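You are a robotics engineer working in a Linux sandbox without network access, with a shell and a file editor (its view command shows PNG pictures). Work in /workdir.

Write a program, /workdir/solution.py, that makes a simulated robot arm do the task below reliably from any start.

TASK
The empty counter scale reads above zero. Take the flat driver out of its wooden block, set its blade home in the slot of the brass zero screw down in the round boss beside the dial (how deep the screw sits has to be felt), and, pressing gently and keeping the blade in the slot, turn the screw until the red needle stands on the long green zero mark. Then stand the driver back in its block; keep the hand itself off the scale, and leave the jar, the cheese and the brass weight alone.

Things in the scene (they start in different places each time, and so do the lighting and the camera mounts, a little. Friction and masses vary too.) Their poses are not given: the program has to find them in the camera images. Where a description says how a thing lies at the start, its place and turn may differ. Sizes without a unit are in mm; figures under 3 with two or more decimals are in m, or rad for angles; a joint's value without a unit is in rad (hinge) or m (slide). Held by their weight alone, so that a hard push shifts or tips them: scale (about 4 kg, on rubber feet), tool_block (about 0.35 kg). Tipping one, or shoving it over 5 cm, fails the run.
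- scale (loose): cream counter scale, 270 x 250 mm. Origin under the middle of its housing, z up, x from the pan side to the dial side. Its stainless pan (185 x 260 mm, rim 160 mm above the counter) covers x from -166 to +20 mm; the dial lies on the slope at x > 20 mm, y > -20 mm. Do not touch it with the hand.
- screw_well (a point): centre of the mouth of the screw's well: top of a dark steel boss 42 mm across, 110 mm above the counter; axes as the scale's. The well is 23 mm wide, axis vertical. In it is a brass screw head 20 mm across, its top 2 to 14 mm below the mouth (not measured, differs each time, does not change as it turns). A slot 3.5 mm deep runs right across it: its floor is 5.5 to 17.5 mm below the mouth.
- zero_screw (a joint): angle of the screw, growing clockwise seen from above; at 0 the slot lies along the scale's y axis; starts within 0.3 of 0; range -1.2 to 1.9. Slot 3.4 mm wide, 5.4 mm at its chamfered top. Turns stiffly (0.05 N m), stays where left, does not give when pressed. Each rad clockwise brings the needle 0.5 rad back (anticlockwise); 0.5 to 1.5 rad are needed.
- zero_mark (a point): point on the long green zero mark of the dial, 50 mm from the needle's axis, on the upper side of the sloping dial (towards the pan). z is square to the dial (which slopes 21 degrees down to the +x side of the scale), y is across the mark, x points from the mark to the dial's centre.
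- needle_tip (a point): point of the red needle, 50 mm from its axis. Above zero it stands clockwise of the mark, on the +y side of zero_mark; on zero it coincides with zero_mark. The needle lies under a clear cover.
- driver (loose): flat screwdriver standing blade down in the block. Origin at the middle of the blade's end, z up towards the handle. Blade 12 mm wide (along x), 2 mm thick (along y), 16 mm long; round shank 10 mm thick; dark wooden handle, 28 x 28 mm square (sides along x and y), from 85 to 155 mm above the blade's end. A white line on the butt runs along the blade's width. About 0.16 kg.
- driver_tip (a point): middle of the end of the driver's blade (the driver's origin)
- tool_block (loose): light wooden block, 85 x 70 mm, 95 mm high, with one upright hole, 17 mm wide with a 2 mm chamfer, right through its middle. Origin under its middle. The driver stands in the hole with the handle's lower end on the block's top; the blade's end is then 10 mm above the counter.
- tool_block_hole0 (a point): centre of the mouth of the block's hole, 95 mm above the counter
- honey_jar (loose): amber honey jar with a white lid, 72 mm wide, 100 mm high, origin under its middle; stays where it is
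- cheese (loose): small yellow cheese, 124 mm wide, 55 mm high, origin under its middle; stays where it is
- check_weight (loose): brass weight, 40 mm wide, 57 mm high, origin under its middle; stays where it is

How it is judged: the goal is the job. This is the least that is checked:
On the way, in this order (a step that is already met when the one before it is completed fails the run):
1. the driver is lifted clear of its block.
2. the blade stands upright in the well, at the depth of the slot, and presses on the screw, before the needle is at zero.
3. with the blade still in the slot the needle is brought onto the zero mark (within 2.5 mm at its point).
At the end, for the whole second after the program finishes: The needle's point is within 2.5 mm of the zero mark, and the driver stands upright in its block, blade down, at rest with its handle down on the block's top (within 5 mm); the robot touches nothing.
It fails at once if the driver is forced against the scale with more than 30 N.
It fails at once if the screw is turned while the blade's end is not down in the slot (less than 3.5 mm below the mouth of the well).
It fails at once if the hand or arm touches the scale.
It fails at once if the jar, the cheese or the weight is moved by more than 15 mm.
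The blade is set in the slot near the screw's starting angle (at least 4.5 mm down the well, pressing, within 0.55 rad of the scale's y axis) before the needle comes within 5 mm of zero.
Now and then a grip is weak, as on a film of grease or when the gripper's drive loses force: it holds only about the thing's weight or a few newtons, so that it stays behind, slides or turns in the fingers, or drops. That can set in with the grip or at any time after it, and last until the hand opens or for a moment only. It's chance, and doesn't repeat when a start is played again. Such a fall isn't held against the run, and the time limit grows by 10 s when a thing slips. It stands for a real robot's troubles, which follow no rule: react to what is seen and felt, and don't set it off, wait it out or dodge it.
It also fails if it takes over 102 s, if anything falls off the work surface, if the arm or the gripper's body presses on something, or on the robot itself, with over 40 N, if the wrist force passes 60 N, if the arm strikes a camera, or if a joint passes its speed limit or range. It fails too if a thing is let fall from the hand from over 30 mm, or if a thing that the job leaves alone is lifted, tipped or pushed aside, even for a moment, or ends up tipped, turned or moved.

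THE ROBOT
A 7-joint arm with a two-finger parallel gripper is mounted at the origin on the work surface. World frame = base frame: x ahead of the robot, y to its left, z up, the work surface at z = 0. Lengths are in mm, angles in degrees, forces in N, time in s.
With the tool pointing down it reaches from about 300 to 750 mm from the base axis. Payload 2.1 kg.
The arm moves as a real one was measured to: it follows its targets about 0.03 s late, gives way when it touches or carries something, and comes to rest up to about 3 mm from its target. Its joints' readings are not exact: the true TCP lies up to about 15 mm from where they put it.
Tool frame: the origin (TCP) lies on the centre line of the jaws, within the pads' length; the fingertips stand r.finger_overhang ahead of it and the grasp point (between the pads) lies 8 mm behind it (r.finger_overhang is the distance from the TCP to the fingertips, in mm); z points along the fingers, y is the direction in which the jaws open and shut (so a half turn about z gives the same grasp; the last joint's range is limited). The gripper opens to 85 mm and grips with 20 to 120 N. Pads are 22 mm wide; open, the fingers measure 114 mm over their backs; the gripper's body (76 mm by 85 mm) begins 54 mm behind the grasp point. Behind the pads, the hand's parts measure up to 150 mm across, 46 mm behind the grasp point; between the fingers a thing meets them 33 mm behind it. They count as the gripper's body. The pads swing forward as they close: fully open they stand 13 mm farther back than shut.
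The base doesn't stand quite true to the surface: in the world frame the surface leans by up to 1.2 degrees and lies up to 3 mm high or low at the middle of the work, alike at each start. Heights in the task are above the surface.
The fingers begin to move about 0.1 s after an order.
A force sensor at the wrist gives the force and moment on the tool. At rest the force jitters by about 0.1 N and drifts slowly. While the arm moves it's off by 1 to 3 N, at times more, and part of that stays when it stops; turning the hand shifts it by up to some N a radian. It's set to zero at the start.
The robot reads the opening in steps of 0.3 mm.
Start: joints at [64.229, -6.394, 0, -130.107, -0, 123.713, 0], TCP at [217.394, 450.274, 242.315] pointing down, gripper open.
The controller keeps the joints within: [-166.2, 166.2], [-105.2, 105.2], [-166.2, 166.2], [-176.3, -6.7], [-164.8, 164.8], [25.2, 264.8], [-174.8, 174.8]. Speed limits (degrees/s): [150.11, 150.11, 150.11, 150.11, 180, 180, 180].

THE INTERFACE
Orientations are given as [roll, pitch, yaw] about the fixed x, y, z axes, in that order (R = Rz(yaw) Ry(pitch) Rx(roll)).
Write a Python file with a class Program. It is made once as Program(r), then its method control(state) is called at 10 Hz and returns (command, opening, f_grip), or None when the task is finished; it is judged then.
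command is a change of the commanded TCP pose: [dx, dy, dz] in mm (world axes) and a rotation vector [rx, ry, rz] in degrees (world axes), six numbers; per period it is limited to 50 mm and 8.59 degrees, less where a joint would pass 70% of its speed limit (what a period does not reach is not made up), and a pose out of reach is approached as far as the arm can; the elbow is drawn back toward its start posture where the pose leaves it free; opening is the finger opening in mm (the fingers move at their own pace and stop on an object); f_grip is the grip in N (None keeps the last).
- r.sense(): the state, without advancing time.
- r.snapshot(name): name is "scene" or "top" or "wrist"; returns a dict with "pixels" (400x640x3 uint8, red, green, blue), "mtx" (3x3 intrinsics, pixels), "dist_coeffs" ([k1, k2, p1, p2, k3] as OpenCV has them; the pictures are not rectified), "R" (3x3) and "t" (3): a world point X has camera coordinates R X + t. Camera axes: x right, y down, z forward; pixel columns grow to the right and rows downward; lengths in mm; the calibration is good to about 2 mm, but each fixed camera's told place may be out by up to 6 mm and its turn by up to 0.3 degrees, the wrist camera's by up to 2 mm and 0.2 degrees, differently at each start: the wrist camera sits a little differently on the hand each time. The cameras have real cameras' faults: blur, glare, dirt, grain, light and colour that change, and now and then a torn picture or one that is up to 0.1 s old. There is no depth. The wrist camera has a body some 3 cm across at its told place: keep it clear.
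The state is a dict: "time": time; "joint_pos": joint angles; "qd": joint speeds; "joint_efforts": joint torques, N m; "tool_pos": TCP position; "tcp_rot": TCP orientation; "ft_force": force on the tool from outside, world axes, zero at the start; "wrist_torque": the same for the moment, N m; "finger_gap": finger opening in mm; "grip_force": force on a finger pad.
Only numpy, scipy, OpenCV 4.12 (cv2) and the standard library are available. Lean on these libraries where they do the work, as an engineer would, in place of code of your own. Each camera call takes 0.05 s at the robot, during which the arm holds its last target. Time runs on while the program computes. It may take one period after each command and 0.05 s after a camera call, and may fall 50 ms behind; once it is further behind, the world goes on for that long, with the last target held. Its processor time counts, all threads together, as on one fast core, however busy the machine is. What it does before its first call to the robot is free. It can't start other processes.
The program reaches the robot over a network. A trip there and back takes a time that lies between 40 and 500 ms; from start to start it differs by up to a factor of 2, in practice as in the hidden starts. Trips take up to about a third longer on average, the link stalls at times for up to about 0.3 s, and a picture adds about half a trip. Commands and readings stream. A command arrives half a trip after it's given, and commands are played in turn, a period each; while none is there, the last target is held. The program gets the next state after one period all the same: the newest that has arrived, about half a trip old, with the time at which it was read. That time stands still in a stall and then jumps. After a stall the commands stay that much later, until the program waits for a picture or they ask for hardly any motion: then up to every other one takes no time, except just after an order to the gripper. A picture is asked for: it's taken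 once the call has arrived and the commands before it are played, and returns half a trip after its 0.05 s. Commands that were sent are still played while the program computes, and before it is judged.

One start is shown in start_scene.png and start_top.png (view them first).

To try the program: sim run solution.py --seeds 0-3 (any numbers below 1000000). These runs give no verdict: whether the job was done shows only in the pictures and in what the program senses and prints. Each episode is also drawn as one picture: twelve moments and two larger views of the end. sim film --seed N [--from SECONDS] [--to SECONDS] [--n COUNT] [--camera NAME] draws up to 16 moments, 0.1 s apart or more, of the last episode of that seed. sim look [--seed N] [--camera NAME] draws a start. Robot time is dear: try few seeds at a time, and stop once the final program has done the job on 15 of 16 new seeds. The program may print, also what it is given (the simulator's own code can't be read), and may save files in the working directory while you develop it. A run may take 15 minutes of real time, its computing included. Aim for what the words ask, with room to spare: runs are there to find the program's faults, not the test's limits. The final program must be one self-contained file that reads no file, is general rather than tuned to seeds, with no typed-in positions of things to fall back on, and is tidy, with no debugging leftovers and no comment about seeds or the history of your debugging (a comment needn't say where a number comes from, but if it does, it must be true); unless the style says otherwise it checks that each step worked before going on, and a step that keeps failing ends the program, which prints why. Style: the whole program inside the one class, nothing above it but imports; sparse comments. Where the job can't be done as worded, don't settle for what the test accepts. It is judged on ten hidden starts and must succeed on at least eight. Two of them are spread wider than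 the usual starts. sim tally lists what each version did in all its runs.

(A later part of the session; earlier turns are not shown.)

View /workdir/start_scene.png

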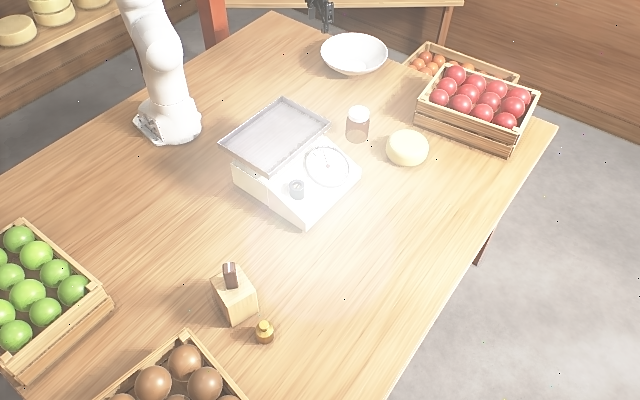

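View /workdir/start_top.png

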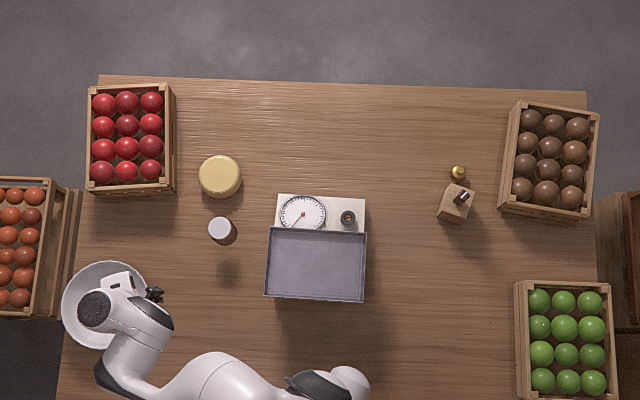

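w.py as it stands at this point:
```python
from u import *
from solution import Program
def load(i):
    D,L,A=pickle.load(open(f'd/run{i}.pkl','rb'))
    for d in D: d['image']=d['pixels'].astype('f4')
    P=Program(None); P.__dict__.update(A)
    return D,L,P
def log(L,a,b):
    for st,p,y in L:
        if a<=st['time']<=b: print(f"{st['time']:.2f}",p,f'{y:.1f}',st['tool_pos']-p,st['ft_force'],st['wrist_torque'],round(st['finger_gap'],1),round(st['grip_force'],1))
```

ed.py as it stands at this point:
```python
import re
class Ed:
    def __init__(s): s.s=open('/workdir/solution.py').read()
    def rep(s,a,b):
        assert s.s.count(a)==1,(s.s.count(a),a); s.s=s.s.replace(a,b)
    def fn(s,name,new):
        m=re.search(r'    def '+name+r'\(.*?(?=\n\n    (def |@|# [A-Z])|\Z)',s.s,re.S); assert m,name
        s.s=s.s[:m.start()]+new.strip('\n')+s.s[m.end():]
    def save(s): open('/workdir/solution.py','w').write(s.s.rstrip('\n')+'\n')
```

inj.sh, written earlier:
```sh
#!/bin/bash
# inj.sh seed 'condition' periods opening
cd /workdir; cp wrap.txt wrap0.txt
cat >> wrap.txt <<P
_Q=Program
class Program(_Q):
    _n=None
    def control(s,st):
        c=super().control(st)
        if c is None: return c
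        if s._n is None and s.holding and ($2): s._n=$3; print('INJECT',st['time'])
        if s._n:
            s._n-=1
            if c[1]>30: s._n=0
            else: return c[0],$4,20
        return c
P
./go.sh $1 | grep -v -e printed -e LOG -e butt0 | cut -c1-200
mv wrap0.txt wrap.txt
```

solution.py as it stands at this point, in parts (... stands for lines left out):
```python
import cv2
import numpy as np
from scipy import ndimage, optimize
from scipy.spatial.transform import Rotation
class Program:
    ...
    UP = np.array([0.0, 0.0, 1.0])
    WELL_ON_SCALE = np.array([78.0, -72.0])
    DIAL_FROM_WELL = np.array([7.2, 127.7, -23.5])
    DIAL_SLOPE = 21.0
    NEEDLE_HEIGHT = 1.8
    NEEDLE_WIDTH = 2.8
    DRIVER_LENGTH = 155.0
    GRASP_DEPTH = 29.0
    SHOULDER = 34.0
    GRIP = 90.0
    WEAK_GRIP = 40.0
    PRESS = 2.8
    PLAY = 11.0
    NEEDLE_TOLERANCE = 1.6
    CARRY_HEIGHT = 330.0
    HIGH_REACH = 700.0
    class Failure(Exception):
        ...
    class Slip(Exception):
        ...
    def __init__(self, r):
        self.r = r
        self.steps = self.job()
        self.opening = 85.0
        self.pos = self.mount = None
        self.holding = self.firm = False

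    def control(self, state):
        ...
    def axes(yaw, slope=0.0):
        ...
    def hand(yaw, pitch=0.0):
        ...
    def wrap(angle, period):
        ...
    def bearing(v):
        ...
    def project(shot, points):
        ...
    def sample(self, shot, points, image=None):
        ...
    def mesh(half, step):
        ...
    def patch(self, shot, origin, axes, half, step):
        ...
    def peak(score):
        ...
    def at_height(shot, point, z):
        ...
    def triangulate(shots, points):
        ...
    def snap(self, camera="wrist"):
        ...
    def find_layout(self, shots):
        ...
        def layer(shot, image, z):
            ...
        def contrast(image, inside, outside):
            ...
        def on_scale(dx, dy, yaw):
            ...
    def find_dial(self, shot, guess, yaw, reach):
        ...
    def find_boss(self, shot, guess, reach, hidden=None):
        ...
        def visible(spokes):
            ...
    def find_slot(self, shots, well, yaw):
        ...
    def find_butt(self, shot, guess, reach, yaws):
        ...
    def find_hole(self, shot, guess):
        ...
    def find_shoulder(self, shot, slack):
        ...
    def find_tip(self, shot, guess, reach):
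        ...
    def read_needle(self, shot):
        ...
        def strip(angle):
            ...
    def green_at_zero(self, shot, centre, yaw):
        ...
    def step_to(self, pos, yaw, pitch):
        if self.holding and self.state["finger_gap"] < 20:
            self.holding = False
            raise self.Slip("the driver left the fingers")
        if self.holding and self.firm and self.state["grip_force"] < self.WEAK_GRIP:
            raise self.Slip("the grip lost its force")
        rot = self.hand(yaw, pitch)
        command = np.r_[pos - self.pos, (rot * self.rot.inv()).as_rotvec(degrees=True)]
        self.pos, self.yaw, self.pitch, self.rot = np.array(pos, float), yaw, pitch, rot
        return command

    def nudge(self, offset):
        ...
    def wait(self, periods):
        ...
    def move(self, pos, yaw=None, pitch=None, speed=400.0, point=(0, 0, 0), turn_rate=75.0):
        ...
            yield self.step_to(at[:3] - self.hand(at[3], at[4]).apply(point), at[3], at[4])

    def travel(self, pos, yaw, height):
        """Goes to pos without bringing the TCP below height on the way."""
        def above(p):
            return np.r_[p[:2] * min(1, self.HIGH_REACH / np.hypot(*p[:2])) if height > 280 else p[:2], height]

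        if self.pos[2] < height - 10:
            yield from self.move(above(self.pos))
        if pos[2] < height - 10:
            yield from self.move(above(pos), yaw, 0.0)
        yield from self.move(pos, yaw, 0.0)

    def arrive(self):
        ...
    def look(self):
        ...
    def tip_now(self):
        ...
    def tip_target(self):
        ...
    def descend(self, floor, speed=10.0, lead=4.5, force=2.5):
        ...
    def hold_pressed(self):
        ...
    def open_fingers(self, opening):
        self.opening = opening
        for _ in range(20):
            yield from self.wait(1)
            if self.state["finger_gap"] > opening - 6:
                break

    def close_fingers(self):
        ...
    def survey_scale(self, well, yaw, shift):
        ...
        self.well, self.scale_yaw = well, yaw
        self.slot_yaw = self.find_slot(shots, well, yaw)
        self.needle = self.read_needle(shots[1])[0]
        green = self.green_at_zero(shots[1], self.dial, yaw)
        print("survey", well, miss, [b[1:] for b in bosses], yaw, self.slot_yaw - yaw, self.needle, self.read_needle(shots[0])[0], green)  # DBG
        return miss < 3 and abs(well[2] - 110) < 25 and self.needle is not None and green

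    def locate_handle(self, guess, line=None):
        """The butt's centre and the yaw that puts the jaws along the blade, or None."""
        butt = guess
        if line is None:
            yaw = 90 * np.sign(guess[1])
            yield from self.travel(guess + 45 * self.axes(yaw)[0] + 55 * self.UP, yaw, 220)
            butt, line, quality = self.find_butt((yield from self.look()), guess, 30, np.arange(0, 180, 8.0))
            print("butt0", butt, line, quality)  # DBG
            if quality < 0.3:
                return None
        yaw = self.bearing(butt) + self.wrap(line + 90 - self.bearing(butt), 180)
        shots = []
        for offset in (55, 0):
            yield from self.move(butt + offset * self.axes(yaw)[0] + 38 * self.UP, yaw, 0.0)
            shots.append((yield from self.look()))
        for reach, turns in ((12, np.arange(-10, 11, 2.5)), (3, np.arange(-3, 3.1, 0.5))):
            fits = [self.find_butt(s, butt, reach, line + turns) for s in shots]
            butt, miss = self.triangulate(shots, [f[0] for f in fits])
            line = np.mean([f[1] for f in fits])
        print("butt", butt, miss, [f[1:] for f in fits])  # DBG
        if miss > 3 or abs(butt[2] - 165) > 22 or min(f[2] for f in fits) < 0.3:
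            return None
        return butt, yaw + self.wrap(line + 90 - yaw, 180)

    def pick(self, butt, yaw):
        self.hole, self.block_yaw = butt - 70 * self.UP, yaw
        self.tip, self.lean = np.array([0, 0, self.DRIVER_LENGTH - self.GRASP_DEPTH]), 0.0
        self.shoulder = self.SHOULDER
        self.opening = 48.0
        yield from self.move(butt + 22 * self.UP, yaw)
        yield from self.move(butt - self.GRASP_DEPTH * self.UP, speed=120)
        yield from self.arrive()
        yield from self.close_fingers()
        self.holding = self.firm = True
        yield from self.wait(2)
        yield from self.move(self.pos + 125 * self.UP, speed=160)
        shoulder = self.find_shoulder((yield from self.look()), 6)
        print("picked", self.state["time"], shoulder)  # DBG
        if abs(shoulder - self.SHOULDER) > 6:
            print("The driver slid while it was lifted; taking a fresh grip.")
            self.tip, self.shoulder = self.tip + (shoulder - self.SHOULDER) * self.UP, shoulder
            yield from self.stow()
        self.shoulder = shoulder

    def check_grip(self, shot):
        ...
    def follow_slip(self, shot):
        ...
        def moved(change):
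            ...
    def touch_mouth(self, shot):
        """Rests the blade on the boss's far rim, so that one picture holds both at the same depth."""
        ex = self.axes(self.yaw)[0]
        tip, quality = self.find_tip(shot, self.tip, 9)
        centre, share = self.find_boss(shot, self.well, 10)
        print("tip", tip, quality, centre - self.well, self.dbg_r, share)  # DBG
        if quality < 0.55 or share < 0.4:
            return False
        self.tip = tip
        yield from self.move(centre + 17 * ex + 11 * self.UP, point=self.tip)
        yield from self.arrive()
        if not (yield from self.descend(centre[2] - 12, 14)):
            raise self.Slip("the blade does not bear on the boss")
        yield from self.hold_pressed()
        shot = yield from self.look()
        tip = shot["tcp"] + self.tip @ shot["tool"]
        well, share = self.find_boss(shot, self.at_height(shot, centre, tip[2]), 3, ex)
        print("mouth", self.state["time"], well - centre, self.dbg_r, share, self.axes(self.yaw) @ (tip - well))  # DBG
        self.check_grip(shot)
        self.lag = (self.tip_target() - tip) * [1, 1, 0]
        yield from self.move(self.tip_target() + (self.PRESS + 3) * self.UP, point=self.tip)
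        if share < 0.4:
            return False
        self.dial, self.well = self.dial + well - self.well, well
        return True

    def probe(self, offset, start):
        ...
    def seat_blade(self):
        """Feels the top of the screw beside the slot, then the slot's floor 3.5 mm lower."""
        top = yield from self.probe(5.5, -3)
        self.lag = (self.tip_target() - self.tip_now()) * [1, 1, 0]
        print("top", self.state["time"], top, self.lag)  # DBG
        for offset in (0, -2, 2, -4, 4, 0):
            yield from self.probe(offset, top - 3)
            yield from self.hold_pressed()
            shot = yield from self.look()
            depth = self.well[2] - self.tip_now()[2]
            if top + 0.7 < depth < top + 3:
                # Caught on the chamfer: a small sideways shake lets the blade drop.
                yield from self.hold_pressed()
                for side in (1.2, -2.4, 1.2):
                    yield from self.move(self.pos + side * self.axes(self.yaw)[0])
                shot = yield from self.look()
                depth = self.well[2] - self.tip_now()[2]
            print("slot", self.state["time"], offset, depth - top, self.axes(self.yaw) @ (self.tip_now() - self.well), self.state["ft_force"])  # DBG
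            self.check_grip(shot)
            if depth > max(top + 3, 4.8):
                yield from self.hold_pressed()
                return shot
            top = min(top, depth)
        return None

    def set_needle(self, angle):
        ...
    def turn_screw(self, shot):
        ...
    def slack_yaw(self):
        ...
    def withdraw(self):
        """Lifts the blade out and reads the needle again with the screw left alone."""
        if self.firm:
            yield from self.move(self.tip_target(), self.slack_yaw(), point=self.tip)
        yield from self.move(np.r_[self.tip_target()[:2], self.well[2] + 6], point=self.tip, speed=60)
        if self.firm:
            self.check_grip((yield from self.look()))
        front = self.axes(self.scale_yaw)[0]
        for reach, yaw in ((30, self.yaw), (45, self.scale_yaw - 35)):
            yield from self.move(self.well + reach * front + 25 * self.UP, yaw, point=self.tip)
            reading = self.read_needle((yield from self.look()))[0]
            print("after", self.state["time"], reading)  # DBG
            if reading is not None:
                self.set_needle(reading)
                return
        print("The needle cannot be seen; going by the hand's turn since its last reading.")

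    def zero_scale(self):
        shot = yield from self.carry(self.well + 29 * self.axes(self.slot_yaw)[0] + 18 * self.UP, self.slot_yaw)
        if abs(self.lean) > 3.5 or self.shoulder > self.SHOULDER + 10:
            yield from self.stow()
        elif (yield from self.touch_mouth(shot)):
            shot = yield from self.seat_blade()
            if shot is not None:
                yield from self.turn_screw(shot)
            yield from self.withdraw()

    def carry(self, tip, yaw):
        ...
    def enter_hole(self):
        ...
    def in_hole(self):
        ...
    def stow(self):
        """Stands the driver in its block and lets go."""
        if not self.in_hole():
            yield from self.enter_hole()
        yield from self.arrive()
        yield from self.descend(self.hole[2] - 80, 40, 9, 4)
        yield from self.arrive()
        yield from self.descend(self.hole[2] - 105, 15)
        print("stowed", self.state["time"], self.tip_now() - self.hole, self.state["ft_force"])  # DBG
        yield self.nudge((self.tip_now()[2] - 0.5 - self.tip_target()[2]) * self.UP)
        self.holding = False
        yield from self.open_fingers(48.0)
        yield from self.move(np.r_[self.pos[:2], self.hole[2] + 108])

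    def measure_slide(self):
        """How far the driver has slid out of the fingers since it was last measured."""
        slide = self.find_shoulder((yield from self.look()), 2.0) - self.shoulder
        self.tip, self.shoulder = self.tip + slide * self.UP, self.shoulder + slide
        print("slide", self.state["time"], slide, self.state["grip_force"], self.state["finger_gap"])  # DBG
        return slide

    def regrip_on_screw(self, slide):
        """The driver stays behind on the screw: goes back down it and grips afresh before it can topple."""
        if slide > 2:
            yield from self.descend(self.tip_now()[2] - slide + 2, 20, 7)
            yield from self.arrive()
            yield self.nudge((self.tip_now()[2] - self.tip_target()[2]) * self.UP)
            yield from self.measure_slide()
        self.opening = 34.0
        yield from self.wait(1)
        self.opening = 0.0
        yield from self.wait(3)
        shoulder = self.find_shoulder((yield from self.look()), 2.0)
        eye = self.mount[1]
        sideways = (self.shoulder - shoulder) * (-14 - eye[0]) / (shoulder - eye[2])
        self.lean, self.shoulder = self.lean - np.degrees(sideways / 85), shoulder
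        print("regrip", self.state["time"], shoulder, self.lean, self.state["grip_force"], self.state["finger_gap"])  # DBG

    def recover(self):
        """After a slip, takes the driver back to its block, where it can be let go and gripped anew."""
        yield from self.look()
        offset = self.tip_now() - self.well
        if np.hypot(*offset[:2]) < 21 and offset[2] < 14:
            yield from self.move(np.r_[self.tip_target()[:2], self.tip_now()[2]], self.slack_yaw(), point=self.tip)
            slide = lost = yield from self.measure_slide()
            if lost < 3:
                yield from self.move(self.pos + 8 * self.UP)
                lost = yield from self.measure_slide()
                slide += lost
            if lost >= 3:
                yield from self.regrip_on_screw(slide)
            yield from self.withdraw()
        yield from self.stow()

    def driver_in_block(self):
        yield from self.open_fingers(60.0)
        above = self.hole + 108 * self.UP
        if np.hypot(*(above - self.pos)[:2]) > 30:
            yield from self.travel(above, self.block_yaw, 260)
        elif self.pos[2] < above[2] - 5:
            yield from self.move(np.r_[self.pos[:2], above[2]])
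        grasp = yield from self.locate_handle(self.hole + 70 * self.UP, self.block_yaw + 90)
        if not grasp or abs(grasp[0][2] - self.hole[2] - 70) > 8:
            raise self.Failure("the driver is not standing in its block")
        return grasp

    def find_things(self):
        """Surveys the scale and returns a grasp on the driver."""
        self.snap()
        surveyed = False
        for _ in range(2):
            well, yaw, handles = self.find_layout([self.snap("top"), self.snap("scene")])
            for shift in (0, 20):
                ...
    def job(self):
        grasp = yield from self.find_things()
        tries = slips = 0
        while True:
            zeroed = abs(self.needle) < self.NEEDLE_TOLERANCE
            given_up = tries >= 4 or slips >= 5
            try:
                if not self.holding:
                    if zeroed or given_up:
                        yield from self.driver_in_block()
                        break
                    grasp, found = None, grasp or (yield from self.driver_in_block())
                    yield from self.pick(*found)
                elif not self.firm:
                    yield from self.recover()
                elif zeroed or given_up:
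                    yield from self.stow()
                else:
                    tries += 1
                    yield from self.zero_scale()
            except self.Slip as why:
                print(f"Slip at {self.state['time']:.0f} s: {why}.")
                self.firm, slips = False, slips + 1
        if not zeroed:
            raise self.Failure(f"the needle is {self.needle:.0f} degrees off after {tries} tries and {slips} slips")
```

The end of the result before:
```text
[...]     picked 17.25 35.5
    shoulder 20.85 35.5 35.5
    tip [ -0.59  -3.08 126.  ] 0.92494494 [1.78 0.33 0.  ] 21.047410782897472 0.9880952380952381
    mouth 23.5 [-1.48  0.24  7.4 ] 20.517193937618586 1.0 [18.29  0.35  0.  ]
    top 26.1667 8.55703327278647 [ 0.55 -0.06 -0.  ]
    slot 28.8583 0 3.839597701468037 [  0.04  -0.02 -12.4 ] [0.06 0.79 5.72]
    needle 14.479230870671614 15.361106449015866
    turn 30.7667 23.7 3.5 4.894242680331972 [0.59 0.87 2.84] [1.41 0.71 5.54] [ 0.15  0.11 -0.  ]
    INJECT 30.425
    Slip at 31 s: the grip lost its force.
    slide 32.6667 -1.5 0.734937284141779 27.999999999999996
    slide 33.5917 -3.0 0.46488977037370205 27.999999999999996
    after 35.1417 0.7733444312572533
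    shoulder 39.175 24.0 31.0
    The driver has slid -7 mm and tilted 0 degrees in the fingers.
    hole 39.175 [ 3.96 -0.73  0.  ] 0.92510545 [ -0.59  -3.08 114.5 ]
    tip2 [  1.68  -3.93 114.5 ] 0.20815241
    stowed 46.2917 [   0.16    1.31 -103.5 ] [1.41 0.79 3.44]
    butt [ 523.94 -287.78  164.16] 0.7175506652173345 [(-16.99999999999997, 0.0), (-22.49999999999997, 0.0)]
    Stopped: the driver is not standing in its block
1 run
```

```bash
cd /workdir; python3 -c "
from w import *
D,L,P=load(13)
S=[d for d in D if 30<d['st']['time']<55]
grid([d['pixels'][100:400,180:500] for d in S],4)"
```

View /workdir/m.png

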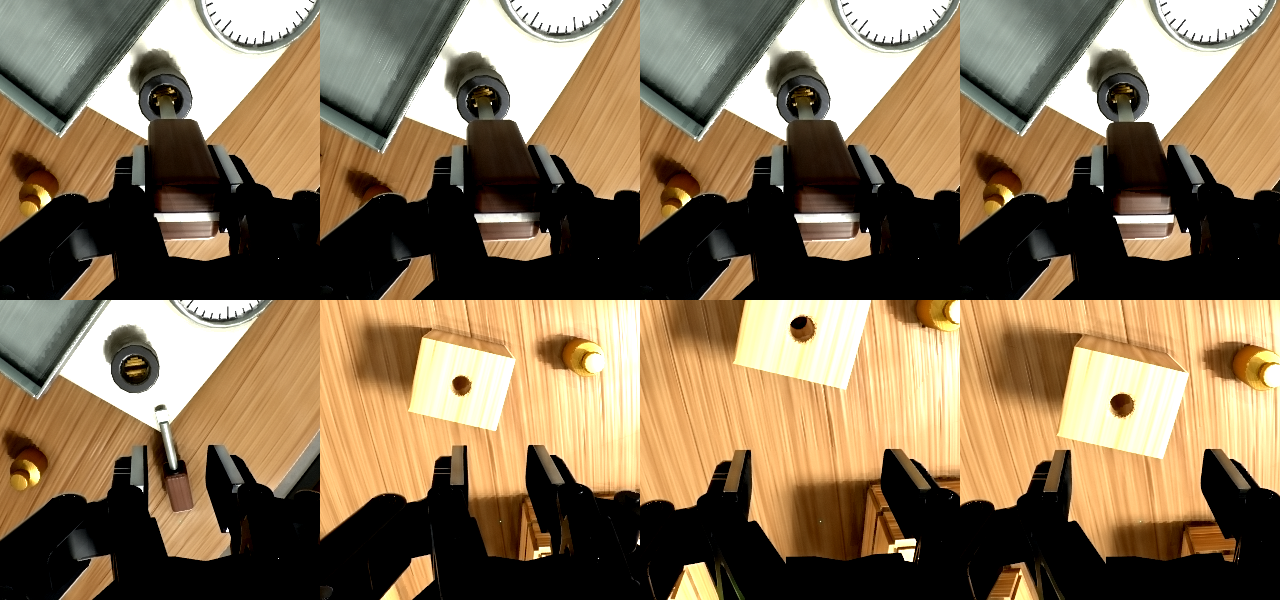

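```bash
cd /workdir; python3 - <<'E'
from ed import *
e=Ed()
e.fn('measure_slide','''
    def note_slide(self, slide):
        self.tip, self.shoulder = self.tip + slide * self.UP, self.shoulder + slide

    def shoulder_shift(self):
        shift = self.find_shoulder((yield from self.look()), 2.0) - self.shoulder
        print("shift", self.state["time"], shift, self.state["grip_force"], self.state["finger_gap"], self.state["ft_force"])  # DBG
        return shift
''')
e.fn('regrip_on_screw','''
    def regrip_on_screw(self, slide):
        """Goes back down a driver that was left standing and grips afresh before it can topple."""
        if not (yield from self.descend(self.tip_now()[2] - slide + 1, 20, 7, 4)):
            self.note_slide(-slide)
        yield from self.look()
        yield self.nudge((self.tip_now()[2] - self.tip_target()[2]) * self.UP)
        yield from self.wait(2)
        self.opening = 34.0
        yield from self.wait(1)
        self.opening = 0.0
        yield from self.wait(3)
        shift = yield from self.shoulder_shift()
        eye = self.mount[1]
        self.shoulder += shift
        self.lean += np.degrees(shift * (-14 - eye[0]) / (self.shoulder - eye[2]) / 85)
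''')
e.rep('''            slide = lost = yield from self.measure_slide()
            if lost < 3:
                yield from self.move(self.pos + 8 * self.UP)
                lost = yield from self.measure_slide()
                slide += lost
            if lost >= 3:
                yield from self.regrip_on_screw(slide)
''','''            slide = yield from self.shoulder_shift()
            self.note_slide(slide)
            for lift in (7, 14):
                if slide < 3:
                    yield from self.move(self.pos + 7 * self.UP)
                    if abs((yield from self.shoulder_shift())) > 2:
                        slide = lift
                        self.note_slide(lift)
            if slide >= 3:
                yield from self.regrip_on_screw(slide)
''')
e.rep('''        yield from self.move(np.r_[self.tip_target()[:2], self.well[2] + 6], point=self.tip, speed=60)
''','''        yield from self.move(self.pos + max(self.well[2] + 6 - self.tip_target()[2], 0) * self.UP, speed=60)
''')
e.rep('''            self.tip, self.shoulder = self.tip + (shoulder - self.SHOULDER) * self.UP, shoulder
''','''            self.note_slide(shoulder - self.SHOULDER)
''')
e.rep('''        top = yield from self.probe(5.5, -3)
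        self.lag = (self.tip_target() - self.tip_now()) * [1, 1, 0]
        print("top", self.state["time"], top, self.lag)  # DBG
''','''        top, self.screw_top = self.screw_top, None
        if top is None:
            top = yield from self.probe(5.5, -3)
            self.lag = (self.tip_target() - self.tip_now()) * [1, 1, 0]
        else:
            yield from self.move(self.well + self.lag + 3 * self.UP, point=self.tip)
        print("top", self.state["time"], top, self.lag)  # DBG
''')
e.rep('''                yield from self.hold_pressed()
                return shot
''','''                self.screw_top = top
                yield from self.hold_pressed()
                return shot
''')
e.rep("self.pos = self.mount = None","self.pos = self.mount = self.screw_top = None")
e.fn('locate_handle','''
    def grasp_yaw(self, butt, line):
        """Jaws along the blade's width, the half turn chosen for the last joint's range."""
        return self.bearing(butt) + self.wrap(line + 90 - self.bearing(butt), 180)

    def locate_handle(self, guess):
        """The butt's centre and the yaw to grasp it with, or None."""
        yaw = 90 * np.sign(guess[1])
        yield from self.travel(guess + 45 * self.axes(yaw)[0] + 55 * self.UP, yaw, 220)
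        butt, line, quality = self.find_butt((yield from self.look()), guess, 30, np.arange(0, 180, 8.0))
        print("butt0", butt, line, quality)  # DBG
        if quality < 0.3:
            return None
        yaw, shots = self.grasp_yaw(butt, line), []
        for offset in (55, 0):
            yield from self.move(butt + offset * self.axes(yaw)[0] + 38 * self.UP, yaw)
            shots.append((yield from self.look()))
        for reach, turns in ((10, np.arange(-10, 11, 2.5)), (3, np.arange(-3, 3.1, 0.5))):
            fits = [self.find_butt(s, butt, reach, line + turns) for s in shots]
            butt, miss = self.triangulate(shots, [f[0] for f in fits])
            line = np.mean([f[1] for f in fits])
        print("butt", butt, miss, [f[1:] for f in fits])  # DBG
        if miss > 3 or abs(butt[2] - 170) > 22 or min(f[2] for f in fits) < 0.3:
            return None
        return butt, yaw + self.wrap(line + 90 - yaw, 180)
''')
e.fn('driver_in_block','''
    def driver_in_block(self):
        """Checks that the driver stands in its block and returns a grasp on it."""
        yield from self.open_fingers(48.0)
        butt, yaw = self.hole + 70 * self.UP, self.block_yaw
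        for back in (0, 45):
            above = butt + back * self.axes(yaw)[0] + 38 * self.UP
            yield from self.travel(above, yaw, above[2] if np.hypot(*(above - self.pos)[:2]) < 60 else 260)
            seen, line, quality = self.find_butt((yield from self.look()), butt, 12, yaw + 90 + np.arange(-30, 31, 2.0))
            print("in block", self.state["time"], seen - butt, line - 90 - yaw, quality)  # DBG
            if quality > 0.3:
                return seen, line - 90
        raise self.Failure("the driver is not standing in its block")
''')
e.rep('''        yield from self.open_fingers(48.0)
        yield from self.move(np.r_[self.pos[:2], self.hole[2] + 108])
''','')
e.rep("""        if self.pos[2] < height - 10:
            yield from self.move(above(self.pos))""","""        if self.pos[2] < height - 10:
            yield from self.move(above(self.pos))""")
e.rep("""            if self.state["finger_gap"] > opening - 6:
                break""","""            if self.state["finger_gap"] > opening - 6:
                break""")
e.rep('''            yield from self.stow()
        self.shoulder = shoulder
''','''            yield from self.stow()
        else:
            self.shoulder = shoulder
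''')
e.rep('''            yield from self.travel(above, yaw, above[2] if np.hypot(*(above - self.pos)[:2]) < 60 else 260)
''','''            if np.hypot(*(above - self.pos)[:2]) < 12:
                yield from self.move(np.r_[self.pos[:2], above[2]], pitch=0.0)
            else:
                yield from self.travel(above, yaw, above[2] if back else 260)
''')
e.rep('''        self.holding = False

    def''','''        self.holding = False
        yield from self.open_fingers(48.0)

    def''') 
e.rep('''        self.opening = opening
        for _ in range(20):
            yield from self.wait(1)
            if self.state["finger_gap"] > opening - 6:
                break''','''        self.opening = opening
        for _ in range(20):
            if self.state["finger_gap"] > opening - 6:
                break
            yield from self.wait(1)''')
e.save()
E
sed -i 's/if c\[1\]>30: s._n=0/if c[1]>30 or (st["grip_force"]==0 and s._z>12): s._n=0/; s/            s._n-=1/            s._n-=1; s._z=s._z+1 if st["grip_force"]==0 else 0/; s/    _n=None/    _n=None; _z=0/' inj.sh
./inj.sh 13 's.needle<22 and s.screw_top' 999 28.13;  ./inj.sh 12 'st["time"]>22 and abs(s.tip_target()[2]-s.well[2]+2)<2' 999 27.96
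```

```text
seed 13: ran (54.46 s, 1.23 s of it while the program computed)
  peaks (forces smoothed over 0.04 s; joint_speed as a share of its limit): {'wrist_N': 5.93, 'joint_speed': 0.35}
    survey [703.51 -97.06 112.2 ] 0.10468375110830182 [(0.7411764705882353,), (0.6435643564356436,)] -6.285786070465875 -17.0 15.336841421925289 15.275370222037443 True
    butt [ 518.31 -281.89  169.2 ] 0.24589374725380203 [(171.5, 0.7532053), (169.5, 0.76024556)]
    Slip at 15 s: the grip lost its force.
    stowed 18.5667 [   0.73    1.14 -102.81] [1.86 0.54 3.71]
    in block 20.5083 [-0.49 -0.    0.  ] -2.0 0.6811079
    Slip at 23 s: the grip lost its force.
    stowed 25.7083 [   0.69    1.25 -102.85] [2.16 0.09 2.94]
    in block 27.675 [-0.4  -0.02  0.  ] -2.0 0.67285144
    picked 31.5667 35.5
    shoulder 35.2083 35.5 35.5
    tip [ -0.76  -2.7  126.  ] 0.922727 [1.79 0.24 0.  ] 21.1298456755968 0.9880952380952381
    mouth 37.3667 [-1.27  0.25  7.07] 20.56670967979276 1.0 [17.49  0.14 -0.  ]
    top 39.8917 8.302610555667584 [ 0.59 -0.06 -0.  ]
    slot 42.4833 0 3.843959530761552 [  0.12  -0.01 -12.15] [0.38 1.01 5.52]
    INJECT 42.0417
    needle 14.52129668621267 15.336841421925289
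    Slip at 43 s: the grip lost its force.
    shift 44.3833 -2.5 0.32823402900248766 27.999999999999996 [1.41 0.69 0.54]
    shift 45.3917 35.0 0.0 27.999999999999996 [ 1.42  0.7  -0.12]
    Slip at 48 s: the driver left the fingers.
    in block 51.6667 [10.08 -4.57  0.  ] -10.0 0.0
    in block 52.9917 [ -7.3 -11.5   0. ] -10.0 0.0
    Stopped: the driver is not standing in its block
1 run
seed 12: ran (85.86 s, 1.38 s of it while the program computed)
  peaks (forces smoothed over 0.04 s; joint_speed as a share of its limit): {'wrist_N': 6.92, 'joint_speed': 0.57}
    survey [492.4   59.23 112.16] 0.18197652055677582 [(0.9767441860465116,), (0.9083333333333333,)] -8.392519890121875 -15.0 23.17638119973727 23.775987871935474 True
    butt [ 430.96 -389.64  166.99] 0.000148542026056012 [(138.0, 0.8243699), (138.5, 0.7369792)]
    picked 21.0667 34.0
    shoulder 24.825 34.0 34.0
    tip [  1.7    2.28 126.  ] 0.92428285 [-1.46 -0.86  0.  ] 20.75709952818077 0.9642857142857143
    INJECT 27.3083
    Slip at 28 s: the grip lost its force.
    shift 29.7333 0.0 8.60296681523323 27.999999999999996 [-0.63  0.49  1.7 ]
    shift 30.825 0.0 1.336697693914175 27.999999999999996 [-0.25  0.71 -1.48]
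    shift 31.9 0.0 1.3394353911280632 27.999999999999996 [-0.18  0.61 -1.38]
    after 33.5083 23.408790196432737
    shoulder 38.4083 34.0 34.0
    hole 38.4083 [ 2.88 -2.12  0.  ] 0.9362423 [  1.7    2.28 126.  ]
    tip2 [  0.84  -0.24 126.  ] 0.84735394
    stowed 44.8333 [  0.48   1.1  -85.12] [-1.06  0.95  3.64]
    in block 46.75 [-1.28  0.61  0.  ] 0.0 0.72864
    picked 51.05 35.5
    shoulder 54.825 35.5 35.5
    tip [  0.69   2.78 126.  ] 0.906366 [-1.41 -0.84  0.  ] 20.73185812457679 0.9518072289156626
    mouth 58.2833 [-0.6   0.69  3.15] 20.520477028504697 0.9836065573770492 [17.09  0.23  0.  ]
    top 61.2417 11.47228945141697 [ 0.92 -0.83 -0.  ]
    slot 64.0833 0 3.905704964688283 [  0.29   0.06 -15.38] [-1.47  0.36  6.29]
    needle 22.754778357319168 23.408790196432737
    turn 66.4583 32.0 7.4087901964327365 9.018147477750547 [-0.41  1.88  2.81] [-0.63  1.97  5.44] [0.53 0.2  0.06]
    turn 67.575 11.0 3.5 3.4632542902078063 [-1.12  0.75  2.8 ] [-2.03  0.14  6.3 ] [-0.2   0.72  0.07]
    turn 68.7 6.9 0.0 0.3874107703653169 [-1.61  0.39  2.79] [-2.13  0.    6.49] [-0.28  0.92  0.07]
    after 71.6333 0.40326927344998
    shoulder 76.2167 35.5 35.5
    hole 76.2167 [ 1.74 -0.91  0.  ] 0.9231724 [  0.69   2.78 126.  ]
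    tip2 [  0.84   1.35 126.  ] 0.87807983
    stowed 82.2 [  0.59   1.08 -84.97] [-1.52  0.78  3.73]
    in block 84.2167 [-2.04  0.51  0.  ] 0.0 0.7575779
    Done: the needle is on zero and the driver is back in its block.
1 run
```

```bash
cd /workdir; python3 -c "
from w import *
D,L,P=load(13); log(L,14.2,19.6); print(); log(L,22.2,23.8)" | cut -c1-135; sim tally | tail -20
```

```text
14.22 [ 518.31 -281.89  140.2 ] -99.5 [ 0.47  0.76 -2.72] [ 2.11 -0.06 -0.47] [-0.01 -0.13 -0.06] 47.9 0.0
14.36 [ 518.31 -281.89  140.2 ] -99.5 [0.59 0.87 0.41] [2.4  0.26 0.14] [-0.04 -0.1  -0.05] 47.9 0.0
14.43 [ 518.31 -281.89  140.2 ] -99.5 [0.35 1.04 0.23] [ 2.46  0.3  -0.39] [-0.03 -0.11 -0.07] 47.9 0.0
14.53 [ 518.31 -281.89  140.2 ] -99.5 [0.32 1.12 0.14] [ 2.56  0.29 -0.6 ] [-0.03 -0.12 -0.07] 47.9 0.0
14.66 [ 518.31 -281.89  140.2 ] -99.5 [0.3  1.11 0.09] [ 2.54  0.29 -0.55] [-0.05 -0.12 -0.08] 47.9 0.0
14.76 [ 518.31 -281.89  140.2 ] -99.5 [0.26 1.07 0.06] [ 2.52  0.09 -0.5 ] [-0.03 -0.12 -0.06] 47.9 0.0
14.87 [ 518.31 -281.89  140.2 ] -99.5 [0.24 1.07 0.02] [ 2.49  0.06 -0.62] [-0.05 -0.11 -0.08] 42.0 0.0
14.95 [ 518.31 -281.89  140.2 ] -99.5 [ 0.25  1.1  -0.01] [ 2.43  0.18 -0.51] [-0.04 -0.12 -0.07] 29.7 0.0
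15.06 [ 518.31 -281.89  140.2 ] -99.5 [0.57 1.1  0.36] [0.73 1.1  8.71] [ 0.14 -0.16 -0.07] 27.2 89.6
15.17 [ 518.31 -281.89  140.2 ] -99.5 [0.68 1.05 0.45] [ 2.16  0.24 -1.37] [-0.07 -0.17 -0.07] 27.2 90.1
15.26 [ 518.31 -281.89  140.2 ] -99.5 [0.55 1.13 0.2 ] [2.83 0.35 0.43] [-0.08 -0.42 -0.07] 27.7 23.4
15.32 [ 518.31 -281.89  140.2 ] -99.5 [0.54 1.13 0.17] [ 2.9   0.13 -0.26] [-0.11 -0.43 -0.07] 27.7 14.7
15.43 [ 518.31 -281.89  140.2 ] -99.5 [0.53 1.13 0.15] [2.87 0.2  0.47] [-0.09 -0.41 -0.07] 27.7 14.1
15.54 [ 518.31 -281.89  138.7 ] -99.5 [0.54 1.12 1.65] [2.67 0.33 0.65] [-0.06 -0.36 -0.06] 27.7 14.1
16.12 [ 518.31 -281.89  137.2 ] -99.5 [0.57 1.09 3.14] [2.26 0.39 1.24] [-0.03 -0.26 -0.07] 27.7 14.1
16.27 [ 518.31 -281.89  135.84] -99.5 [0.57 1.1  4.5 ] [2.41 0.3  1.12] [-0.03 -0.25 -0.07] 27.7 14.1
16.37 [ 518.31 -281.89  135.79] -99.5 [0.54 1.11 4.5 ] [2.55 0.22 1.54] [-0.06 -0.32 -0.07] 27.7 14.1
16.47 [ 518.31 -281.89  135.04] -99.5 [0.53 1.12 4.5 ] [2.68 0.22 1.8 ] [-0.06 -0.36 -0.07] 27.7 14.1
16.57 [ 518.31 -281.89  133.54] -99.5 [0.55 1.1  4.09] [ 2.68 -0.14  1.46] [-0.06 -0.35 -0.07] 27.7 14.1
16.67 [ 518.31 -281.89  132.04] -99.5 [0.57 1.07 4.47] [2.76 0.31 1.4 ] [-0.03 -0.31 -0.08] 27.7 14.1
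16.77 [ 518.31 -281.89  131.98] -99.5 [0.56 1.08 4.5 ] [2.81 0.13 1.49] [-0.04 -0.33 -0.07] 27.7 14.1
16.85 [ 518.31 -281.89  131.67] -99.5 [0.53 1.09 4.5 ] [2.79 0.21 1.86] [-0.06 -0.34 -0.06] 27.7 14.1
16.95 [ 518.31 -281.89  130.2 ] -99.5 [0.54 1.11 4.5 ] [ 3.22 -0.2   1.74] [-0.06 -0.36 -0.08] 27.7 14.1
17.06 [ 518.31 -281.89  128.7 ] -99.5 [0.58 1.09 4.24] [2.63 0.13 1.03] [-0.06 -0.33 -0.07] 27.7 14.1
17.16 [ 518.31 -281.89  128.26] -99.5 [0.58 1.08 4.5 ] [2.78 0.09 0.46] [-0.07 -0.34 -0.08] 27.7 14.0
17.26 [ 518.31 -281.89  128.14] -99.5 [0.55 1.09 4.5 ] [2.7  0.17 1.6 ] [-0.07 -0.34 -0.07] 27.7 14.1
17.37 [ 518.31 -281.89  126.85] -99.5 [0.54 1.1  4.5 ] [2.67 0.2  1.4 ] [-0.06 -0.36 -0.06] 27.7 14.1
17.44 [ 518.31 -281.89  125.38] -99.5 [0.57 1.1  4.5 ] [ 2.6  -0.01  1.37] [-0.05 -0.35 -0.07] 27.7 14.1
17.57 [ 518.31 -281.89  124.56] -99.5 [0.58 1.07 4.5 ] [2.6  0.07 1.2 ] [-0.06 -0.35 -0.07] 27.7 14.0
17.65 [ 518.31 -281.89  124.52] -99.5 [0.56 1.08 4.5 ] [2.46 0.11 1.94] [-0.03 -0.3  -0.07] 27.7 14.1
17.74 [ 518.31 -281.89  123.94] -99.5 [0.54 1.09 4.5 ] [ 2.92 -0.3   1.81] [-0.06 -0.35 -0.08] 27.7 14.1
17.83 [ 518.31 -281.89  122.44] -99.5 [0.56 1.09 4.4 ] [ 1.98 -0.12  1.5 ] [-0.05 -0.36 -0.06] 27.7 14.1
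17.95 [ 518.31 -281.89  120.94] -99.5 [0.58 1.06 4.47] [2.27 0.09 1.45] [-0.03 -0.31 -0.05] 27.7 14.1
18.06 [ 518.31 -281.89  120.88] -99.5 [0.57 1.07 4.5 ] [ 2.6  -0.01  1.39] [-0.07 -0.35 -0.07] 27.7 14.0
18.06 [ 518.31 -281.89  120.88] -99.5 [0.57 1.07 4.5 ] [ 2.6  -0.01  1.39] [-0.07 -0.35 -0.07] 27.7 14.0
18.26 [ 518.31 -281.89  119.38] -99.5 [0.54 1.09 4.25] [ 2.84 -0.13  1.45] [-0.06 -0.36 -0.07] 27.7 14.1
18.38 [ 518.31 -281.89  118.2 ] -99.5 [0.59 1.01 4.26] [2.24 0.36 1.74] [-0.04 -0.23 -0.06] 27.7 13.2
18.46 [ 518.31 -281.89  118.2 ] -99.5 [0.59 1.01 4.26] [2.24 0.44 1.88] [-0.03 -0.25 -0.05] 27.7 13.2
18.57 [ 518.31 -281.89  121.89] -99.5 [0.56 1.02 0.5 ] [1.86 0.54 3.71] [ 0.02 -0.17 -0.05] 27.7 13.3
18.65 [ 518.31 -281.89  121.89] -99.5 [0.54 1.02 0.35] [1.78 0.49 5.  ] [ 0.04 -0.1  -0.06] 27.7 13.1
18.76 [ 518.31 -281.89  121.89] -99.5 [0.53 0.96 0.03] [1.58 0.56 5.85] [ 0.08 -0.03 -0.06] 28.0 12.8
18.87 [ 518.31 -281.89  121.89] -99.5 [0.59 0.93 0.12] [1.82 0.34 2.93] [ 0.04 -0.07 -0.07] 28.0 12.5
18.94 [ 518.31 -281.89  121.89] -99.5 [0.61 0.92 0.16] [2.09 0.27 1.81] [ 0.   -0.15 -0.07] 28.0 12.4
19.06 [ 518.31 -281.89  121.89] -99.5 [ 0.41  0.96 -0.  ] [ 2.28  0.1  -0.15] [-0.02 -0.1  -0.07] 37.5 0.0
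19.17 [ 518.31 -281.89  126.61] -99.5 [ 0.38  0.99 -4.76] [ 2.33  0.05 -0.03] [-0.02 -0.12 -0.08] 47.9 0.0
19.27 [ 518.31 -281.89  138.8 ] -99.5 [  0.39   1.01 -16.95] [ 2.43 -0.05  0.  ] [-0.02 -0.12 -0.06] 47.9 0.0
19.35 [ 518.31 -281.89  155.47] -99.5 [  0.39   1.01 -33.62] [2.44 0.09 0.03] [-0.02 -0.11 -0.06] 47.9 0.0
19.48 [ 518.31 -281.89  173.62] -99.5 [  0.63   0.86 -50.99] [ 2.26  0.   -0.76] [-0.02 -0.11 -0.07] 47.9 0.0
19.57 [ 518.31 -281.89  190.29] -99.5 [  1.19   0.56 -61.6 ] [ 1.78 -0.11 -1.78] [-0.02 -0.13 -0.06] 47.9 0.0

22.27 [ 517.82 -281.89  140.2 ] -101.5 [-0.11  1.23  0.09] [ 2.57  0.14 -0.11] [-0.02 -0.11 -0.08] 32.2 0.0
22.35 [ 517.82 -281.89  140.2 ] -101.5 [0.73 0.83 0.93] [ 2.54 -0.08 -0.83] [-0.06 -0.11 -0.07] 27.2 87.5
22.48 [ 517.82 -281.89  140.2 ] -101.5 [0.45 0.99 0.5 ] [2.27 0.24 1.46] [-0.   -0.12 -0.07] 27.2 88.1
22.59 [ 517.82 -281.89  140.2 ] -101.5 [0.54 1.05 0.29] [ 2.91 -0.01  0.79] [-0.11 -0.44 -0.07] 27.7 15.3
22.67 [ 517.82 -281.89  140.2 ] -101.5 [0.55 1.06 0.28] [ 2.92 -0.09 -0.42] [-0.11 -0.43 -0.06] 28.0 5.2
22.79 [ 517.82 -281.89  140.2 ] -101.5 [0.55 1.06 0.27] [ 2.96 -0.09 -0.27] [-0.12 -0.41 -0.07] 28.0 4.8
22.88 [ 517.82 -281.89  138.7 ] -101.5 [0.54 1.06 1.77] [ 3.02 -0.05 -0.31] [-0.1  -0.41 -0.08] 28.0 4.8
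23.41 [ 517.82 -281.89  137.2 ] -101.5 [0.55 1.06 3.27] [ 3.01  0.05 -0.3 ] [-0.11 -0.39 -0.06] 28.0 4.8
23.51 [ 517.82 -281.89  135.98] -101.5 [0.55 1.06 4.5 ] [ 2.94  0.01 -0.2 ] [-0.11 -0.4  -0.06] 28.0 4.8
23.62 [ 517.82 -281.89  135.76] -101.5 [0.52 1.1  4.5 ] [ 3.07 -0.15  0.65] [-0.09 -0.42 -0.07] 28.0 5.0
23.70 [ 517.82 -281.89  134.74] -101.5 [0.53 1.13 4.5 ] [ 3.08 -0.19  0.42] [-0.09 -0.42 -0.07] 28.0 4.8
23.71 [ 517.82 -281.89  134.59] -101.5 [0.53 1.13 4.5 ] [ 3.06 -0.25  0.46] [-0.1  -0.42 -0.07] 28.0 4.8
versions 1-1: 1 runs
version 2, p1.py: 1 runs, on seeds 0; peak wrist force 3 N, highest fall 0 mm, largest shift of a thing to be left alone 0 mm
version 3, p2.py: 20 runs, on seeds 0-19; peak wrist force 0 N, highest fall 0 mm, largest shift of a thing to be left alone 0 mm
version 4, p3.py: 6 runs, on seeds 1-6; peak wrist force 4 N, highest fall 0 mm, largest shift of a thing to be left alone 0 mm
version 5, dev.py: 3 runs, on seeds 0-2; peak wrist force 7 N, highest fall 0 mm, largest shift of a thing to be left alone 0 mm
version 6, dev.py: 3 runs, on seeds 0-2; peak wrist force 8 N, highest fall 0 mm, largest shift of a thing to be left alone 0 mm
version 7, dev.py: 8 runs, on seeds 1-8; peak wrist force 8 N, highest fall 0 mm, largest shift of a thing to be left alone 0 mm
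version 8, dev.py: 8 runs, on seeds 9-16; peak wrist force 8 N, highest fall 0 mm, largest shift of a thing to be left alone 0 mm
version 9, dev.py: 1 runs, on seeds 15; peak wrist force 12 N, highest fall 0 mm, largest shift of a thing to be left alone 0 mm
version 10, dev.py: 1 runs, on seeds 15; peak wrist force 7 N, highest fall 0 mm, largest shift of a thing to be left alone 0 mm
version 11, dev.py: 1 runs, on seeds 13; peak wrist force 7 N, highest fall 94 mm, largest shift of a thing to be left alone 0 mm
version 12, dev.py: 1 runs, on seeds 13; peak wrist force 6 N, highest fall 139 mm, largest shift of a thing to be left alone 0 mm
version 13, dev.py: 1 runs, on seeds 12; peak wrist force 7 N, highest fall 0 mm, largest shift of a thing to be left alone 0 mm
The program as it stands hasn't run.
```

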